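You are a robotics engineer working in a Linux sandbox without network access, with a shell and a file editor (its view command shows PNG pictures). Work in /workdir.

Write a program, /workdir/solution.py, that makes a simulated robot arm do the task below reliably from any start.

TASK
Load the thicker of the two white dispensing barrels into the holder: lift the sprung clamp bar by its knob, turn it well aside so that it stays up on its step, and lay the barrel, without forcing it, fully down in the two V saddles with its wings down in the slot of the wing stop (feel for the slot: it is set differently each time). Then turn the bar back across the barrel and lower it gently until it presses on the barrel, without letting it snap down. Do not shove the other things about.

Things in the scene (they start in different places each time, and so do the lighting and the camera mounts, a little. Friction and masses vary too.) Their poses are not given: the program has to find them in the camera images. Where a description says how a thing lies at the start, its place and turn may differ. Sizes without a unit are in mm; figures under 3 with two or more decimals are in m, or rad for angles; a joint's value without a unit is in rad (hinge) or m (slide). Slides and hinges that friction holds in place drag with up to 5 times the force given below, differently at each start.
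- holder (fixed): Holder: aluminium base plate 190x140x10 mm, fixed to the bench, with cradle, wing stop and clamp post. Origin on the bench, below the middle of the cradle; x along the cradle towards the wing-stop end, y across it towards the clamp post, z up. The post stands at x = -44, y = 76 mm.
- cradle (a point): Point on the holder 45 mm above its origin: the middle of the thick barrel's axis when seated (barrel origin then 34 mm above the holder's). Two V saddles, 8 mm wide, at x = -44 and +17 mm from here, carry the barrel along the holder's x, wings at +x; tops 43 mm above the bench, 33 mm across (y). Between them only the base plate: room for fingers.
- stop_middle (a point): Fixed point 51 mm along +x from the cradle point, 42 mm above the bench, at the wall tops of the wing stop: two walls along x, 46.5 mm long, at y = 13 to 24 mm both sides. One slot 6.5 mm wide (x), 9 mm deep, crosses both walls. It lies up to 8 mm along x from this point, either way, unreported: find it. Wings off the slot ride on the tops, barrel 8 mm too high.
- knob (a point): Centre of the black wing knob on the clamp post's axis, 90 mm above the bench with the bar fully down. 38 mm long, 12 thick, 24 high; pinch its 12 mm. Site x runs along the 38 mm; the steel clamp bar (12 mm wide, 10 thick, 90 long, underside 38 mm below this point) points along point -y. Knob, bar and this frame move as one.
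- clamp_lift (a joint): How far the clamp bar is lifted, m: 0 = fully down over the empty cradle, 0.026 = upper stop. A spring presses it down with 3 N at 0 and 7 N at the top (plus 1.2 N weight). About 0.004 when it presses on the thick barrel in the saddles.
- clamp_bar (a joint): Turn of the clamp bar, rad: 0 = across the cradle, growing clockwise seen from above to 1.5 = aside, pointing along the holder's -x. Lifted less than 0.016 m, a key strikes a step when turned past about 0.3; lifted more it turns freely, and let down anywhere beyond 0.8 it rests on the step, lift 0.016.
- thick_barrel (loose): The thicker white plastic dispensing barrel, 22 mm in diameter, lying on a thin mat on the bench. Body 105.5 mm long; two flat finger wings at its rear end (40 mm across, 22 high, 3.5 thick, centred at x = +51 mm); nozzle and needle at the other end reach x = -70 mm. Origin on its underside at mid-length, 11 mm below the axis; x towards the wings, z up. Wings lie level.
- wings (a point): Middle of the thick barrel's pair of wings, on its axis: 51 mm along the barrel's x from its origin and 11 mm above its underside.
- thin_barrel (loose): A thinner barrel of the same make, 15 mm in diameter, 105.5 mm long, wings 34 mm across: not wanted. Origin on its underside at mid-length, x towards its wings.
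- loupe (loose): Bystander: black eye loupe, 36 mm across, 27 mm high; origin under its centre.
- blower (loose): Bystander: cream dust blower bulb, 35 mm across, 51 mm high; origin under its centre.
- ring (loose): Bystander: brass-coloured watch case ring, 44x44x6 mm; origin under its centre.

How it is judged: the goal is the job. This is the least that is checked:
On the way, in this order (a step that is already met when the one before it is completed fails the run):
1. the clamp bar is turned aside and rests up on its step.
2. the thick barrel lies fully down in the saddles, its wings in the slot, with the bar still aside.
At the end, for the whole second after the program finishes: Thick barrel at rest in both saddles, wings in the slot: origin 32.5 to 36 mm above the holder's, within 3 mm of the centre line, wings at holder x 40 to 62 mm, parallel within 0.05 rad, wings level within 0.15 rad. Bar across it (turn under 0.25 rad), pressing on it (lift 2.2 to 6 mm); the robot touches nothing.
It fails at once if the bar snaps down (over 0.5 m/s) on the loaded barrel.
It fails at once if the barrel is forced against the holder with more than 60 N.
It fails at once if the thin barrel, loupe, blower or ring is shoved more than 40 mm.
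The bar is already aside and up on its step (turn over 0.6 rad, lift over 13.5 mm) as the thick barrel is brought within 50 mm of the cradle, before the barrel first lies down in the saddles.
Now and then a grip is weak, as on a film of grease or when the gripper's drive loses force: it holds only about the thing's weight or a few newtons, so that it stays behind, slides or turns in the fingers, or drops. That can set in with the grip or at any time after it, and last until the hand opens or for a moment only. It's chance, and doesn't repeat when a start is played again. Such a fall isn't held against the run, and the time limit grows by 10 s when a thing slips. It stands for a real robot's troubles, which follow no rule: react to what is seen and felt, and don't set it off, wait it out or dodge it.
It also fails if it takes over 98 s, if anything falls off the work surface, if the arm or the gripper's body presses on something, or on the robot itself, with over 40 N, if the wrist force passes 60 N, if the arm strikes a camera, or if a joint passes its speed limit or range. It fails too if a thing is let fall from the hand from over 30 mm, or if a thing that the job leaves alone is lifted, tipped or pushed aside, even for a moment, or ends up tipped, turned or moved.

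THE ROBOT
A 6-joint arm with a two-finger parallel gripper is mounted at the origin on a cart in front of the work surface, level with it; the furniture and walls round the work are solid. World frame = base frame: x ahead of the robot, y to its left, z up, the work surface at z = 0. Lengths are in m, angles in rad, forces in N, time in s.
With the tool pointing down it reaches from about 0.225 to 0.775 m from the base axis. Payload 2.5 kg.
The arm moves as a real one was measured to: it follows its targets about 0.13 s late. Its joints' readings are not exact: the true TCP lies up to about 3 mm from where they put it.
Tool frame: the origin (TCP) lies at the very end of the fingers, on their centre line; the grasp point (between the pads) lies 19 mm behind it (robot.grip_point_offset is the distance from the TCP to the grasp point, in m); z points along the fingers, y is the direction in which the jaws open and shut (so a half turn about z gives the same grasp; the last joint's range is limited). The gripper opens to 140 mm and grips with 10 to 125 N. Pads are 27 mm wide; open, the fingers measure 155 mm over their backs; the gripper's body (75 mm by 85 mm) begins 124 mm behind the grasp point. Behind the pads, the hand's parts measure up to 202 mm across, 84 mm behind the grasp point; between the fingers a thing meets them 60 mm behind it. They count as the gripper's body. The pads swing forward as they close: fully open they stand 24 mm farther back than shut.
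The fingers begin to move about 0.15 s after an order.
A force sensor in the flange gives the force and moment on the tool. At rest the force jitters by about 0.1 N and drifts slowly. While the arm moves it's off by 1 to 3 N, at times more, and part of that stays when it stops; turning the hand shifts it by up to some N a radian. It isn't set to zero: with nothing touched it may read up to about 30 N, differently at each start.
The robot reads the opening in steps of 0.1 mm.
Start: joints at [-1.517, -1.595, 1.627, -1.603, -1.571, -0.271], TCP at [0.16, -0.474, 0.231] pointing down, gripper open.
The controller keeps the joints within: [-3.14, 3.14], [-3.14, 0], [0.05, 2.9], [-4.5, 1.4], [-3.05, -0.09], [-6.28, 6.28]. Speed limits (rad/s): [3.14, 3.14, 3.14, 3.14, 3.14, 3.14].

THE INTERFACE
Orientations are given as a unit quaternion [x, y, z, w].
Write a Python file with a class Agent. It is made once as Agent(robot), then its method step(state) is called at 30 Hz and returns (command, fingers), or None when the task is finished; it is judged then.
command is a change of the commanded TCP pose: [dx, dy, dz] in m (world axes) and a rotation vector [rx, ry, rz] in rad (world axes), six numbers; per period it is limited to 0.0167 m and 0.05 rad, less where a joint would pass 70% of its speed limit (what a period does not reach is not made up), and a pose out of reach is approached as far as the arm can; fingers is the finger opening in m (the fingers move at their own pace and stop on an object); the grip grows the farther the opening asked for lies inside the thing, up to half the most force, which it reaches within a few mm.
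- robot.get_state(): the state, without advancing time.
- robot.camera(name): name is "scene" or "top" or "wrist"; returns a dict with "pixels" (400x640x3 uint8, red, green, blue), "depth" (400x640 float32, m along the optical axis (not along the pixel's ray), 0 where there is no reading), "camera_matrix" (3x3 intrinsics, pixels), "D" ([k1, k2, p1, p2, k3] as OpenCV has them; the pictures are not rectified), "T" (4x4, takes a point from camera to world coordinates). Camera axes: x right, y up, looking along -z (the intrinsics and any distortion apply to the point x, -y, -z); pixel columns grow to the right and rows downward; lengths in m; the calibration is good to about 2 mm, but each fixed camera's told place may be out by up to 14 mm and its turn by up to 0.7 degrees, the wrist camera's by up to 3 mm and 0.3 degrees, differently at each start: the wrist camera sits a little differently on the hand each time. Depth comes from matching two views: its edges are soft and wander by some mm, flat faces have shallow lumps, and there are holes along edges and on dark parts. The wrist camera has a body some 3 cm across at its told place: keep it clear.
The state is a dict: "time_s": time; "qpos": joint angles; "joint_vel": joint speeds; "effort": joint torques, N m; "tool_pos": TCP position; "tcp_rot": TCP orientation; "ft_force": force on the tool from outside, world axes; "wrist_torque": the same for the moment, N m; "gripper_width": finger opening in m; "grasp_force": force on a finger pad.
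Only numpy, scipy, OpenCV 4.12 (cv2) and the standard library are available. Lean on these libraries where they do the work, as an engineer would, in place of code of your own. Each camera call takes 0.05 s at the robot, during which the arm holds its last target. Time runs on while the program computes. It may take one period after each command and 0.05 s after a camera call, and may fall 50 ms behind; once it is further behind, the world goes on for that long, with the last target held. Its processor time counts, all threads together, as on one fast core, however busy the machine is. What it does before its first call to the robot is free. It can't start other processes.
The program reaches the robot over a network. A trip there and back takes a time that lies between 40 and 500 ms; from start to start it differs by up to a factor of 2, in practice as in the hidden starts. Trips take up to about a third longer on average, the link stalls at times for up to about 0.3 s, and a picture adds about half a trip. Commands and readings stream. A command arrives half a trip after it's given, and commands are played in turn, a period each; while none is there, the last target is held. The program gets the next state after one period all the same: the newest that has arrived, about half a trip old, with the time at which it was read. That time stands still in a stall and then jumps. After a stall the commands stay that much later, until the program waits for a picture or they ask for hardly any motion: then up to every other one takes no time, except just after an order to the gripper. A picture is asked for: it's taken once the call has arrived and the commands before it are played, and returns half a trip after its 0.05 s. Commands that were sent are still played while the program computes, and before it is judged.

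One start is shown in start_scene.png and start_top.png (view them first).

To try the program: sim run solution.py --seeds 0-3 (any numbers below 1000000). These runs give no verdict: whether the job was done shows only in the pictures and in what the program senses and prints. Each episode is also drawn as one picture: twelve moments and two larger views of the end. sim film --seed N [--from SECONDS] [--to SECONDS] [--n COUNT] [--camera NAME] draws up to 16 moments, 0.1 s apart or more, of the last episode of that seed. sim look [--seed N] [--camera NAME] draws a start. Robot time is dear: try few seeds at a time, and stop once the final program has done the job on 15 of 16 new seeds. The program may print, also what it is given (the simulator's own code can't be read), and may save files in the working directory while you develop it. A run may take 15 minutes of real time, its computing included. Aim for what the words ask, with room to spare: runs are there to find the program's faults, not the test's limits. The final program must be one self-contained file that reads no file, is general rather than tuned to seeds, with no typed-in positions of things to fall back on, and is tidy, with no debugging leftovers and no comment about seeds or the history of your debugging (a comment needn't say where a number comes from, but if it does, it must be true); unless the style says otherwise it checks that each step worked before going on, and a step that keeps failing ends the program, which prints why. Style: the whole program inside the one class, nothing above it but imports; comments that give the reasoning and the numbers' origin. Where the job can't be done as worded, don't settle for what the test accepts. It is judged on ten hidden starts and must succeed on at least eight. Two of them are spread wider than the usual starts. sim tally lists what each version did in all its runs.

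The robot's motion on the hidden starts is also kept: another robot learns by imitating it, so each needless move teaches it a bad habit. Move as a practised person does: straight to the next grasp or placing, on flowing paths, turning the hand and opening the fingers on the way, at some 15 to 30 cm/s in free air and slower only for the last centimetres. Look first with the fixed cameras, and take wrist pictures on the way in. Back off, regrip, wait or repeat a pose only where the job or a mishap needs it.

View /workdir/start_scene.png

View /workdir/start_top.png

```bash
cd /workdir; ls -la; sim --help; sim run --help; sim look --help; sim film --help; nproc; python3 -V; python3 -c "import matplotlib"
```

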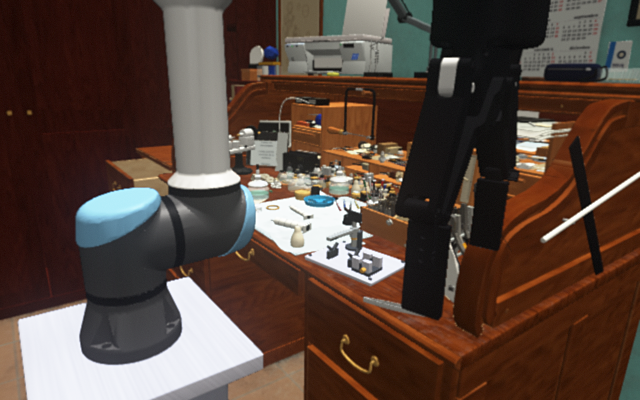

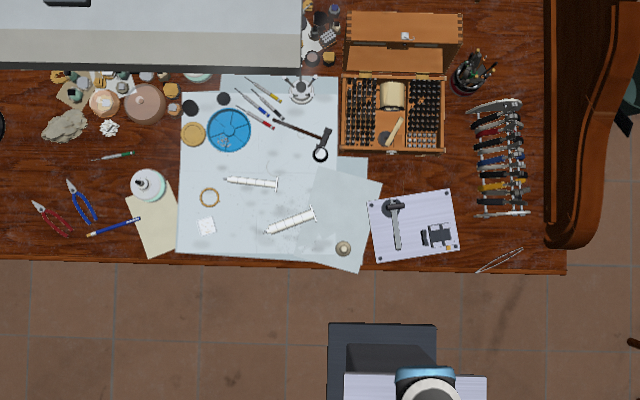

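```text
total 756
drwxr-xr-x  3 agent agent   4096 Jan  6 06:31 .
drwxr-xr-x 23 root  root    4096 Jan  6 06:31 ..
drwxr-xr-x  2 agent agent   4096 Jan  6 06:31 pics
-rw-r--r--  1 agent agent 379081 Jan  1  1970 start_scene.png
-rw-r--r--  1 agent agent 379125 Jan  1  1970 start_top.png
usage: sim [-h] {run,look,film,tally} ...

positional arguments:
  {run,look,film,tally}

options:
  -h, --help            show this help message and exit
usage: sim run [-h] [--seeds SEEDS] [--film] program

positional arguments:
  program

options:
  -h, --help     show this help message and exit
  --seeds SEEDS
  --film
usage: sim look [-h] [--seed SEED] [--camera CAMERA]

options:
  -h, --help       show this help message and exit
  --seed SEED
  --camera CAMERA
usage: sim film [-h] [--seed SEED] [--from START] [--to STOP] [--n N]
                [--camera CAMERA]

options:
  -h, --help       show this help message and exit
  --seed SEED
  --from START
  --to STOP
  --n N
  --camera CAMERA
4
Python 3.13.15
Traceback (most recent call last):
  File "<string>", line 1, in <module>
    import matplotlib
ModuleNotFoundError: No module named 'matplotlib'
```

```bash
cd /workdir; for s in 1 2 3 4 5 6; do sim look --seed $s --camera top; done; sim look --seed 1 --camera wrist; ls pics; sim tally
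```

```bash
cd /workdir; mkdir -p d; cat > cap.py <<'E'
import numpy as np, pickle, time, os
class Agent:
    def __init__(s, robot):
        s.r=robot
        print([a for a in dir(robot) if not a.startswith('_')], robot.grip_point_offset)
        st=robot.get_state(); print(st)
        d={n:robot.camera(n) for n in ('top','scene','wrist')}
        d['st']=st
        print(robot.get_state()['time_s'])
        k=len([f for f in os.listdir('d') if f.startswith('cap')])
        pickle.dump(d,open('d/cap%d.pkl'%k,'wb'))
        for n in ('top','scene','wrist'): print(n,d[n]['camera_matrix'],d[n]['D'],d[n]['T'])
    def step(s,st): return None
E
sim run cap.py --seeds 0; ls d
```

```text
picture: /workdir/pics/look_1.png
picture: /workdir/pics/look_2.png
picture: /workdir/pics/look_3.png
picture: /workdir/pics/look_4.png
picture: /workdir/pics/look_5.png
picture: /workdir/pics/look_6.png
picture: /workdir/pics/look_7.png
look_1.png
look_2.png
look_3.png
look_4.png
look_5.png
look_6.png
look_7.png
no runs yet
```

```text
seed 0: ran (1.8 s)
  peaks (forces smoothed over 0.04 s; joint_speed as a share of its limit): {'wrist_N': 0.02, 'joint_speed': 0.0}
  printed:
    ['PlanningError', 'camera', 'get_state', 'grip_point_offset'] 0.0188
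    {'time_s': 0.0, 'qpos': array([-1.517304, -1.5945  ,  1.627212, -1.6035  , -1.5708  , -0.271308]), 'joint_vel': array([ 0.0006915 , -0.00020619, -0.00075869, -0.00088935, -0.0004451 ,
           -0.00015806]), 'effort': array([ 9.88390812e-03, -2.25859464e+01, -2.37084924e+01, -2.65030351e+00,
            9.03145417e-04,  4.90956670e-03]), 'tool_pos': array([ 0.1595628 , -0.47386079,  0.23119296]), 'tcp_rot': array([ 8.12132858e-01, -5.83472553e-01, -4.03867351e-06, -2.09668871e-06]), 'ft_force': array([ 3.22169103,  5.78926132, -9.67131563]), 'wrist_torque': array([ 0.19381859, -0.0170691 ,  0.0556351 ]), 'grasp_force': 0.0, 'gripper_width': 0.140052}
    0.4583
    top [[633.42797105   0.         314.67303107]
     [  0.         633.42797105 199.98399985]
     [  0.           0.           1.        ]] [-0.05665488  0.          0.          0.          0.        ] [[-2.99951903e-03  9.98474876e-01 -5.51264464e-02  4.79458428e-01]
     [-9.99995153e-01 -2.94897065e-03  9.98275594e-04  2.40831118e-01]
     [ 8.34186827e-04  5.51291736e-02  9.98478882e-01  1.39727540e+00]
     [ 0.00000000e+00  0.00000000e+00  0.00000000e+00  1.00000000e+00]]
    scene [[435.65870837   0.         319.50127771]
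     [  0.         435.65870837 203.50710668]
     [  0.           0.           1.        ]] [-0.0098556  0.         0.         0.         0.       ] [[ 0.80530905  0.18858974 -0.56205983 -0.1104369 ]
     [-0.59171572  0.19692716 -0.78172386 -0.68181363]
     [-0.03674025  0.96210894  0.27017873  0.39468584]
     [ 0.          0.          0.          1.        ]]
    wrist [[326.99992981   0.         320.4993277 ]
     [  0.         326.99992981 201.53499948]
     [  0.           0.           1.        ]] [-0.02365357  0.          0.          0.          0.        ] [[-9.47469259e-01  3.10816282e-01  7.54668266e-02  1.79162438e-01]
     [-3.19846787e-01 -9.20578313e-01 -2.24128538e-01 -5.49338402e-01]
     [-1.89675069e-04 -2.36492722e-01  9.71633242e-01  4.54931807e-01]
     [ 0.00000000e+00  0.00000000e+00  0.00000000e+00  1.00000000e+00]]
1 run
cap0.pkl
```

```bash
cd /workdir; python3 -c "
import cv2,numpy as np
ims=[cv2.imread('pics/look_%d.png'%i) for i in range(1,7)]
print(ims[0].shape)
cv2.imwrite('m.png',np.vstack([np.hstack(ims[i:i+2]) for i in (0,2,4)]))
import pickle
d=pickle.load(open('d/cap0.pkl','rb'))
t=d['top'];im=t['pixels'][:,:,::-1];z=t['depth']
v,u=np.mgrid[:400,:640];K=t['camera_matrix']
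n=cv2.undistortPoints(np.stack([u,v],-1).reshape(-1,1,2).astype('f4'),K,t['D']).reshape(400,640,2)
P=np.stack([n[...,0]*z,-n[...,1]*z,-z],-1)@t['T'][:3,:3].T+t['T'][:3,3]
h=cv2.applyColorMap(np.clip((P[...,2]+.02)/.12*255,0,255).astype('u1'),cv2.COLORMAP_TURBO);h[z==0]=0
f=lambda a:cv2.resize(a[70:290,150:500],None,fx=3.5,fy=3.5,interpolation=cv2.INTER_NEAREST)
cv2.imwrite('m2.png',np.vstack([f(im),f(h)]))
"
```

View /workdir/m.png

View /workdir/m2.png

View /workdir/pics/look_7.png

```text
(400, 640, 3)
```

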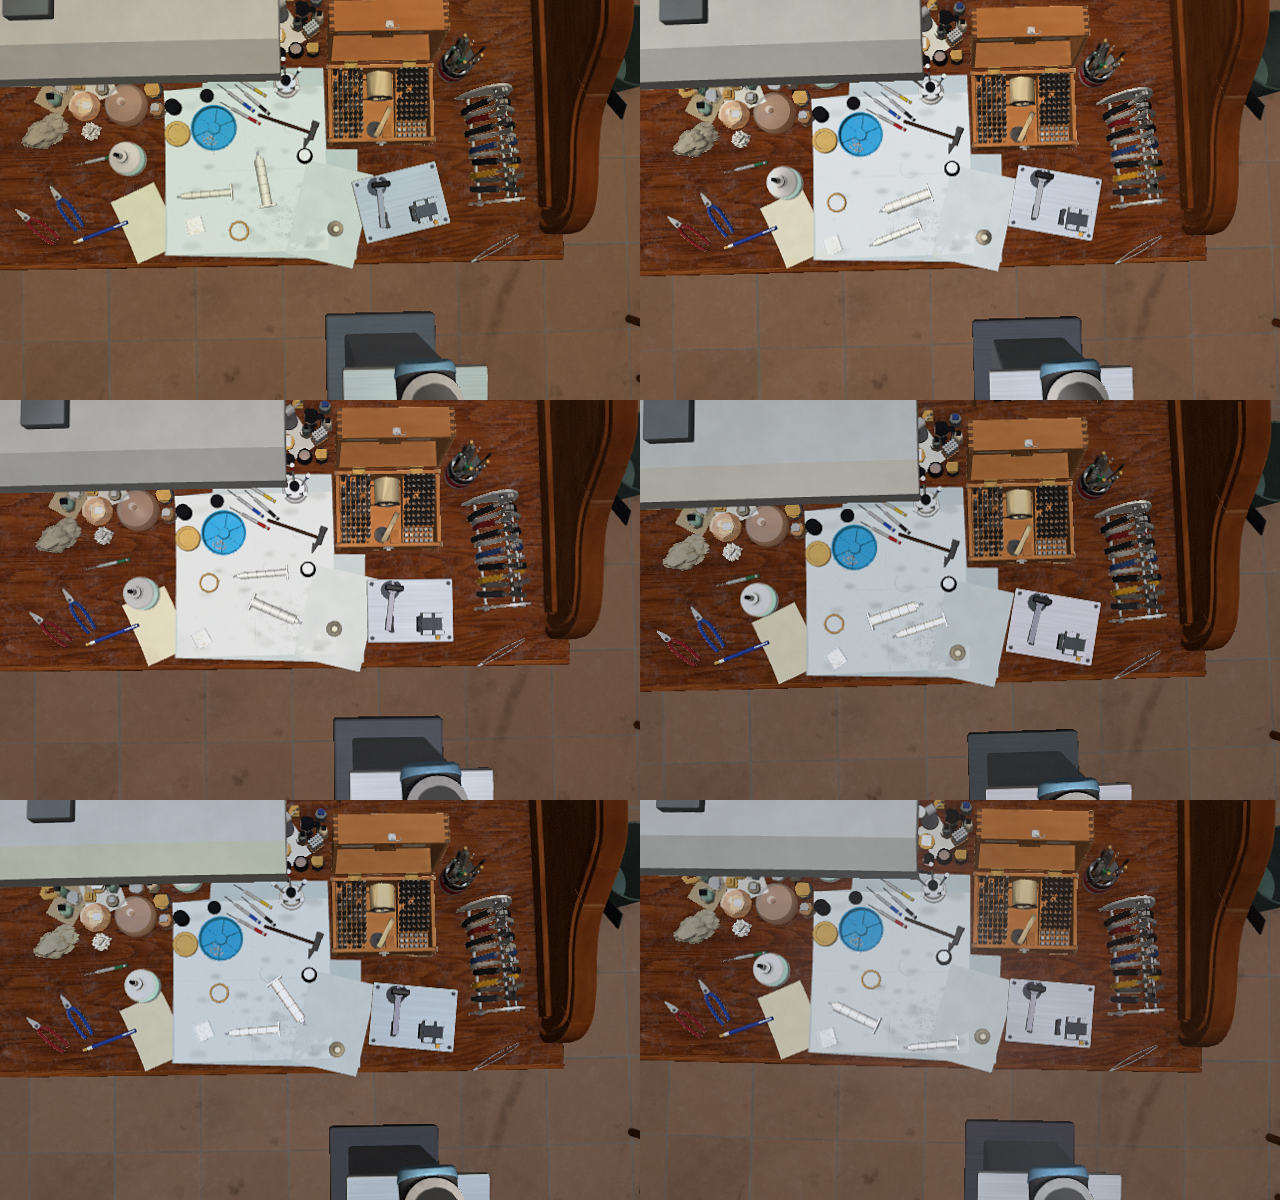

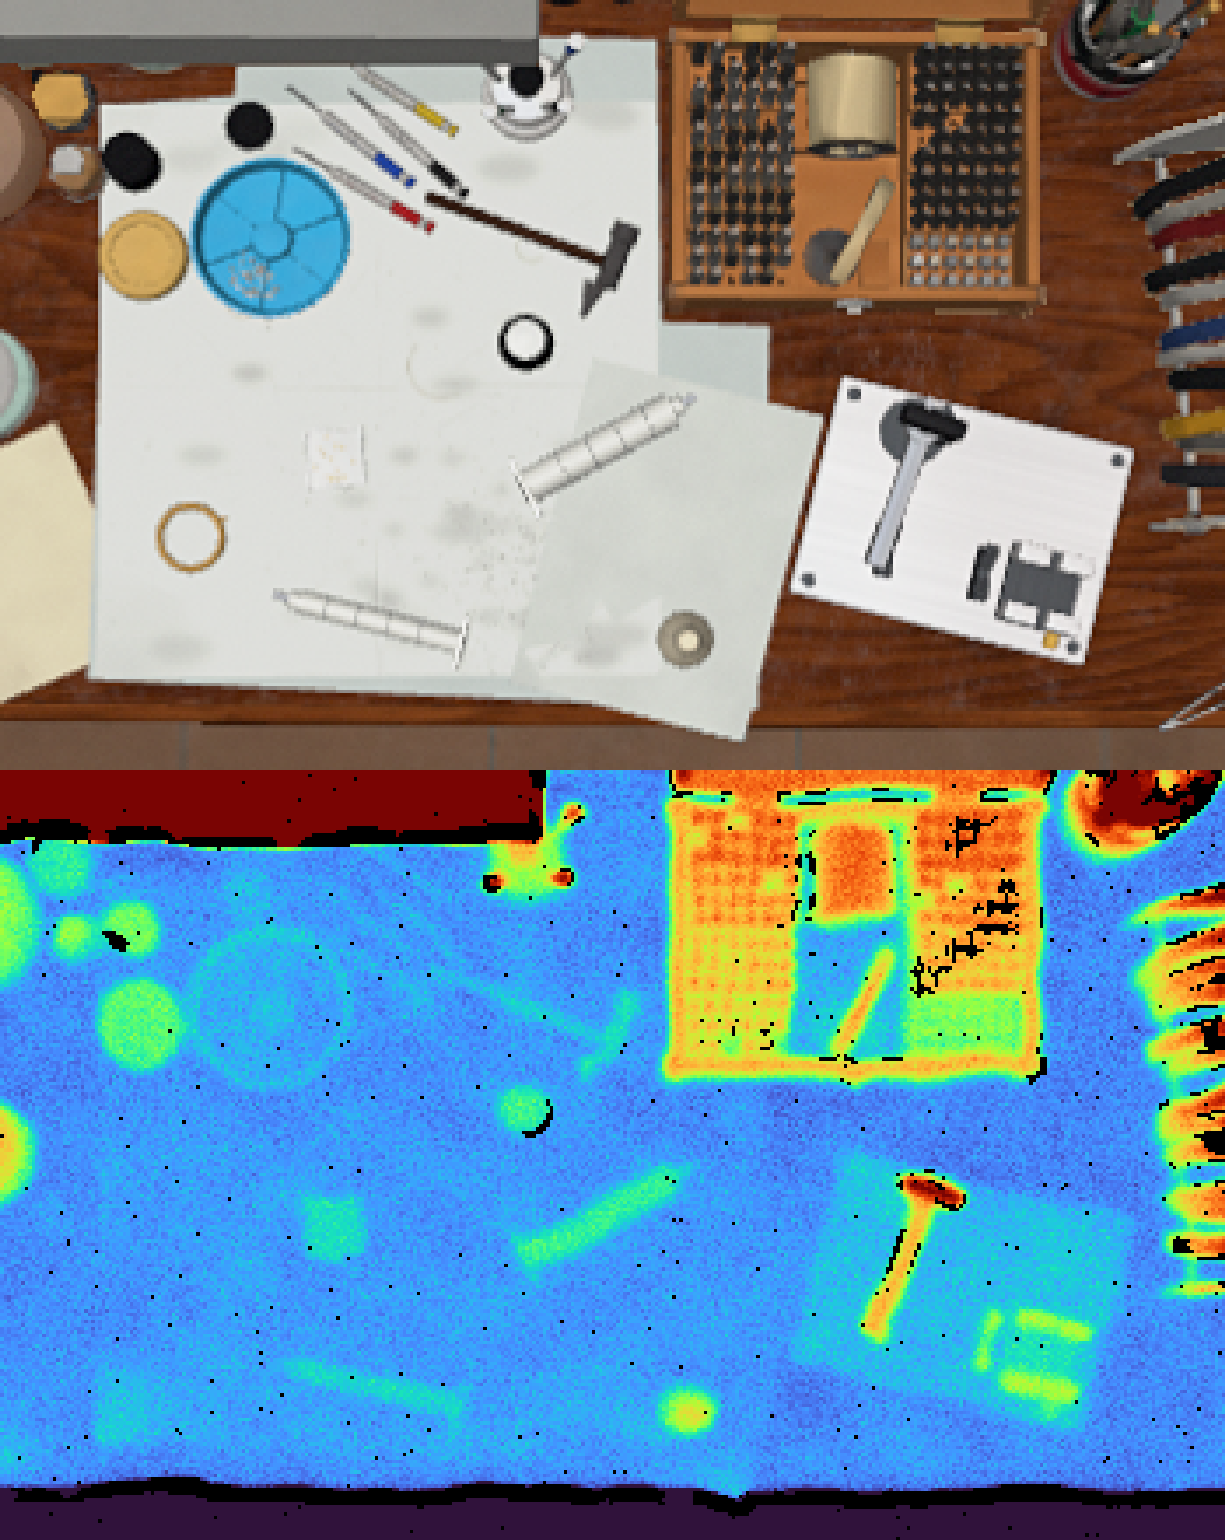

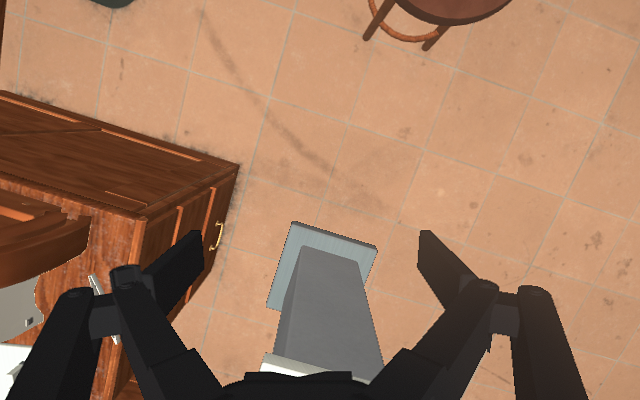

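```bash
cd /workdir; cat > u.py <<'E'
import cv2,numpy as np,pickle
from scipy.spatial.transform import Rotation as R
np.set_printoptions(precision=4,suppress=True,linewidth=200)
def cloud(t):
    z=t['depth'];v,u=np.mgrid[:400,:640];K=t['camera_matrix']
    n=cv2.undistortPoints(np.stack([u,v],-1).reshape(-1,1,2).astype('f4'),K,t['D']).reshape(400,640,2)
    P=np.stack([n[...,0]*z,-n[...,1]*z,-z],-1)@t['T'][:3,:3].T+t['T'][:3,3]
    return P,z>0
def col(a,lo,hi): return cv2.applyColorMap(np.clip((a-lo)/(hi-lo)*255,0,255).astype('u1'),cv2.COLORMAP_TURBO)
E
python3 -c "
from u import *
d=pickle.load(open('d/cap0.pkl','rb'))
st=d['st'];Rt=R.from_quat(st['tcp_rot']).as_matrix();T=d['wrist']['T']
print(Rt);print(Rt.T@T[:3,:3],Rt.T@(T[:3,3]-st['tool_pos']))
H=np.full((45,30),-1.)
for n in ('top','scene'):
  P,m=cloud(d[n]);P=P[m]
  i=((P[:,1]+.6)/.03).astype(int);j=(P[:,0]/.03).astype(int);k=(i>=0)&(i<45)&(j>=0)&(j<30)&(P[:,1]>-.6)&(P[:,0]>0)
  np.maximum.at(H,(i[k],j[k]),P[k,2])
print('     ',' '.join('%3d'%(j*3) for j in range(30)))
for i in range(45): print('%5.2f'%(i*.03-.6),' '.join('%3d'%(h*100) if h>-.1 else '  .' for h in H[i]))
"
```

```text
[[ 0.3191 -0.9477 -0.    ]
 [-0.9477 -0.3191  0.    ]
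 [-0.      0.     -1.    ]]
[[ 0.0008  0.9716  0.2365]
 [ 1.     -0.0008  0.    ]
 [ 0.0002  0.2365 -0.9716]] [ 0.0778  0.0055 -0.2237]
        0   3   6   9  12  15  18  21  24  27  30  33  36  39  42  45  48  51  54  57  60  63  66  69  72  75  78  81  84  87
-0.60   .   .   .   .   .   .   .   .   .   .   .   .   .   .   .   .   .   .   .   .   .   .   .   .   .   .   .   .   .   .
-0.57   .   .   .   .   .   .   .   .   .   .   .   .   .   .   .   .   .   .   .   .   .   .   .   .   .   .   .   .   .   .
-0.54   .  34  40  42  43  43  44   .   .   .   .   .   .   .   .   .   .   .   .   .   .   .   .   .   .   .   .  -8   .   .
-0.51   .  34  42  44  44  43  44  44   .   .   .   .   .   .   .   .   .   .   .   .   .   .   .   .   .  -3  -2  -3   .   .
-0.48   .   .  36  42  44  43  43  44  42  33   .   .   .   .   .   .   .   .   .   .   .   .   .   .   .   .   0   .   .   .
-0.45   .   .   .   .  44  44  36  36  42  44  43   .   .   .   .   .   .   .   .   .   .   .   .   .   9   .   8   .   .   .
-0.42   .   .   .   .  33  36   .  31  30  36  42  41   .   .   .   .   .   .   .   .   7   .   .   .   .  15   .   .   .   .
-0.39   .   .   .   .   .  29  35   .   .  35  34  31  41  36  34   .   .   .   .   .   9   8   .  18  21  21   .   .   .   .
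-0.36   .   .   .   .   .   .   .  37   .   .   .  28  30   0  44  35  20  21  21  22  22  31  31  31  32  35  36  37  37  40
-0.33   .   .   .   .   .   .   .  27  35  12  10   .  34  27  23  22  44  35  21  22  22  24  31  31  33  35  36  37  37  40
-0.30   .   .   .   .   .   .   .   .   .  45   .   .   0  16  27  29  20  41  34  22  22  23  26  29  33  35  36  37  37  40
-0.27   .   .   .   .   .   .   .   .   .  25  34  46   0  16  26  10  25  11  42  45  42   1  21  22  21   0   0   0  36  40
-0.24   .   .   .   .   .   .   .   .   .   .   .  22  42   1   3   8   6  20  27  11  42  42   6   5   4  20   0   0   0  40
-0.21   .   .   .   .   .   .   .   .   .   .   .  28  34  47   2   8  24  32  25  19  14  14  13  23  28  11   1   0   0  40
-0.18   1   1   1   1   1   0   .   .   .   .   .   .  22   5  43   0   1  15  16  17  26  16  15  16  42  22   0   4   4  40
-0.15   1   1   1   1   1   0   .   .   .   .   .   .   1  21  36   0   1   8  13  14  31  22  21   8  10   9  33  26   8  40
-0.12   1   1   1   1   1   0   .   .   .   .   .   .   0   1   1  33   1   1   2   0  12   5   6  22  24   4  15  47  40  40
-0.09  23  19  19  18  18   4   .   .   .   .   .   .   0   1   5  32   5   2   1   0   0  20  11  11  19  18  16  15  40  48
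-0.06  24  24  22  51  51  51  25  20   .   .   .   .   0   1   5   5   4   3   1   1   0   6   8   9   9  17  13  23  23  23
-0.03  24  24  25  51  49  51  52  22   .   .   .   .   0   1   2   5   4  16   7   2   1   6   5   9   9  10  24  23  23  23
 0.00  24  24  25  51  11  10  51  22   .   .   .   .   0   1   1   2   3  19  16  10   0   6   4   7   7  17  24  23  23  23
 0.03  24  23   2  52   9  23  51  22  13   .   .   .   0   1   1   3   7   7  10  10  10  51  51   6   6   7   8  23  23  23
 0.06  23  23   1   1   1  21  20  52  20   .   .   .   0   1   1   2   6   5   6   8   9  29   6  52   7   8   7  23  23  23
 0.09   .  22  22   1  28   0  -6  52  19  18   .   .   0   1   1   2   2   2   3   2   8  20  34   6   6   7   8  23  23  23
 0.12   .   .   .   1  26   0   .  44  47  10   .   .   1   1   4   1   1   1   3   1   3   7  29  31   7   8   8  23  23  23
 0.15   .   .   .   1  43   0   .   .  40   .   .   .   1   2   5   4   1   1   3   2   2   7   7   7   8   8   8  23  23  23
 0.18   .   .   .  20  27  43   .   .  38   .   6   .   1   1   4   3   1   1   3   3   1   7   7  14  29  29   6  19  20   8
 0.21  19   .   .  19   .  43  -6   .   .  40  17   6   0   1   1   2   1   3   3   2   1   2   2   2  10   6   6  37   3   5
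 0.24   .   .   .   .   .  27  -5   .   .  42  37  16   0   1   1   2   2   3   3   2  86  87  87  83  73  64  56  44  35  28
 0.27  18   .   .  18   .  33  21   .   .   .  49   .   5   1   2   1   1   2   3   2  86  87  87   2   2  11  16   5   4  40
 0.30   .   .   .   .   .   .  32   .   .   .  41   .   4   1   2   2   1   1   2   2  86  87  87   2   2   9  10  10   3  40
 0.33  16   .   .   .   .   .   .   .   .   .   .  41   0  12   3   2   1   1   1   1  86  87  87   1   2   2   2   9   9  40
 0.36  16   .  17   .  16   .   .   .   .   .   .  32   .   2   3   3   1   2   2   2  86  87  87  42   1   2   3   4   9  40
 0.39   .   .   .   .   .   .   .  27   .   .   .   .  50  12   2   2   2   2   2   2  86  87  87  42   2  16   3   3   7  40
 0.42   .   .   .   .   .   .   .  24   .   .   .   .  46   1   2   2   2   2   2   2  86  87  88  47   2   1   3   3   3  40
 0.45   .   .   .   .   .   .   .  32   .   .   .   .  42   1  10   2   2   2   2   1  86  87  88   3  30   1   5   7   6  40
 0.48   .  13   .   .   .   .   .   .  25   .   .   .   .  30   1  10   2   1   1   1  86  87  87   4  28  21   6   9  10  40
 0.51  10   .   .  14   .   .   .   .  25   .   .   .   .   0   2  10   7   1   1   1  85  86  87   4   4   4   9   7  11  40
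 0.54   .   .   .   .   .   .   .   .   .   .   .   .   .  47  20   1   0   1   1   4  79   1   3  49   5   4   5   5   6  40
 0.57   9   .   .   .   .   .   .   .   .   .   .   .  -4   1  43   0   1   2   6   9   7  70   1  45   5   5   5   6   5  40
 0.60   .   .   .   .   .   .   .   .   .  21   .   .  -5   1  47  47   0   7   6   9  11  67   1   4  37   6   4   4   4  41
 0.63   8   .   .   .   .   .   .   .   .   .   .   .  -4   0   1  18   1   6   2   6  11   6   3   4   6  22   5   4   4  40
 0.66   .   .  10   .   .   .   .   .   .  30   .   .  -5   0   1   1   1   6   5   2   2   1  54   3   5  18   4   5   5  40
 0.69   7   .   .   .   .   .   .  10   .   .  20   .   .   0   1   1   0   0   4   2   2   1   4  48   5   5   9   5   5  40
 0.72   .   .   .   .   .   .   .   .   .   .  20   .   .   0   1   1  41  15   0   2   2   4   1   4   5   5   9   4   5  40
```

```bash
cd /workdir; cat > cap.py <<'E'
import numpy as np, pickle, time, os
class Agent:
    def __init__(s, robot):
        st=robot.get_state()
        d={n:robot.camera(n) for n in ('top','wrist')}
        d['st']=st
        pickle.dump(d,open('d/cap_%d.pkl'%(abs(st['ft_force'][0])*1e5),'wb'))
        print(int(abs(st['ft_force'][0])*1e5),robot.get_state()['time_s'],st['tool_pos'])
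    def step(s,st): return None
E
sim run cap.py --seeds 1-11 | grep -v -e peaks -e printed; python3 -c "
from u import *
import glob
for f in sorted(glob.glob('d/cap*')):
  d=pickle.load(open(f,'rb'))
  st=d['st'];Rt=R.from_quat(st['tcp_rot']).as_matrix();T=d['wrist']['T']
  print(f,R.from_matrix(Rt.T@T[:3,:3]).as_euler('xyz',True),Rt.T@(T[:3,3]-st['tool_pos'])*1e3,d['wrist']['camera_matrix'][[0,0,1],[0,2,2]],d['wrist']['D'][0])
w=d['wrist'];P,m=cloud(w);Q=(P-st['tool_pos'])@Rt
h=col(Q[...,2],-.15,.02);h[~m]=0
cv2.imwrite('m.png',cv2.resize(np.vstack([w['pixels'][200:,:,::-1],h[200:]]),None,fx=2.5,fy=2.5,interpolation=0))
"
```

View /workdir/m.png

```text
seed 1: ran (1.58 s)
    75082 0.2583 [ 0.15956303 -0.47386506  0.23119886]
seed 2: ran (1.64 s)
    24447 0.3083 [ 0.15956872 -0.47386314  0.23119886]
seed 3: ran (1.66 s)
    281988 0.3167 [ 0.15957284 -0.47386292  0.23119886]
seed 4: ran (1.66 s)
    723969 0.3167 [ 0.15956872 -0.47386314  0.23119886]
seed 5: ran (1.67 s)
    115719 0.325 [ 0.15956894 -0.47386727  0.23120006]
seed 6: ran (1.62 s)
    285565 0.2917 [ 0.15955891 -0.47386528  0.23119886]
seed 7: ran (1.72 s)
    167120 0.3667 [ 0.15956325 -0.47386918  0.23120006]
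seed 8: ran (1.58 s)
    21550 0.2583 [ 0.15956738 -0.47386911  0.23120476]
seed 9: ran (1.6 s)
    298554 0.2667 [ 0.15956415 -0.47385497  0.23119176]
seed 10: ran (1.65 s)
    214140 0.3167 [ 0.15956307 -0.47386588  0.23119308]
seed 11: ran (1.58 s)
    461111 0.2583 [ 0.15956917 -0.47387154  0.23120596]
11 run
d/cap0.pkl [166.3209  -0.0109  89.956 ] [  77.7838    5.5118 -223.7395] [326.9999 320.4993 201.535 ] -0.023653572529011322
d/cap_115719.pkl [166.3196  -0.0113  89.9567] [  77.7838    5.5226 -223.7286] [326.9999 320.4993 201.535 ] -0.023653572529011322
d/cap_167120.pkl [166.3196  -0.0113  89.956 ] [  77.78      5.5083 -223.7237] [326.9999 320.4993 201.535 ] -0.023653572529011322
d/cap_214140.pkl [166.3209  -0.0109  89.956 ] [  77.779     5.5105 -223.7395] [326.9999 320.4993 201.535 ] -0.023653572529011322
d/cap_21550.pkl [166.3194  -0.0106  89.9553] [  77.7837    5.5159 -223.7205] [326.9999 320.4993 201.535 ] -0.023653572529011322
d/cap_24447.pkl [166.3202  -0.0111  89.956 ] [  77.7851    5.5216 -223.7291] [326.9999 320.4993 201.535 ] -0.023653572529011322
d/cap_281988.pkl [166.32    -0.0105  89.956 ] [  77.783     5.5203 -223.7306] [326.9999 320.4993 201.535 ] -0.023653572529011322
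d/cap_285565.pkl [166.3204  -0.0118  89.9553] [  77.783     5.5091 -223.7302] [326.9999 320.4993 201.535 ] -0.023653572529011322
d/cap_298554.pkl [166.3218  -0.0114  89.956 ] [  77.7862    5.518  -223.7434] [326.9999 320.4993 201.535 ] -0.023653572529011322
d/cap_461111.pkl [166.3189  -0.0115  89.956 ] [  77.7809    5.518  -223.7173] [326.9999 320.4993 201.535 ] -0.023653572529011322
d/cap_723969.pkl [166.3202  -0.0111  89.956 ] [  77.7814    5.5152 -223.7295] [326.9999 320.4993 201.535 ] -0.023653572529011322
d/cap_75082.pkl [166.3202  -0.0111  89.9553] [  77.7825    5.5101 -223.7299] [326.9999 320.4993 201.535 ] -0.023653572529011322
```

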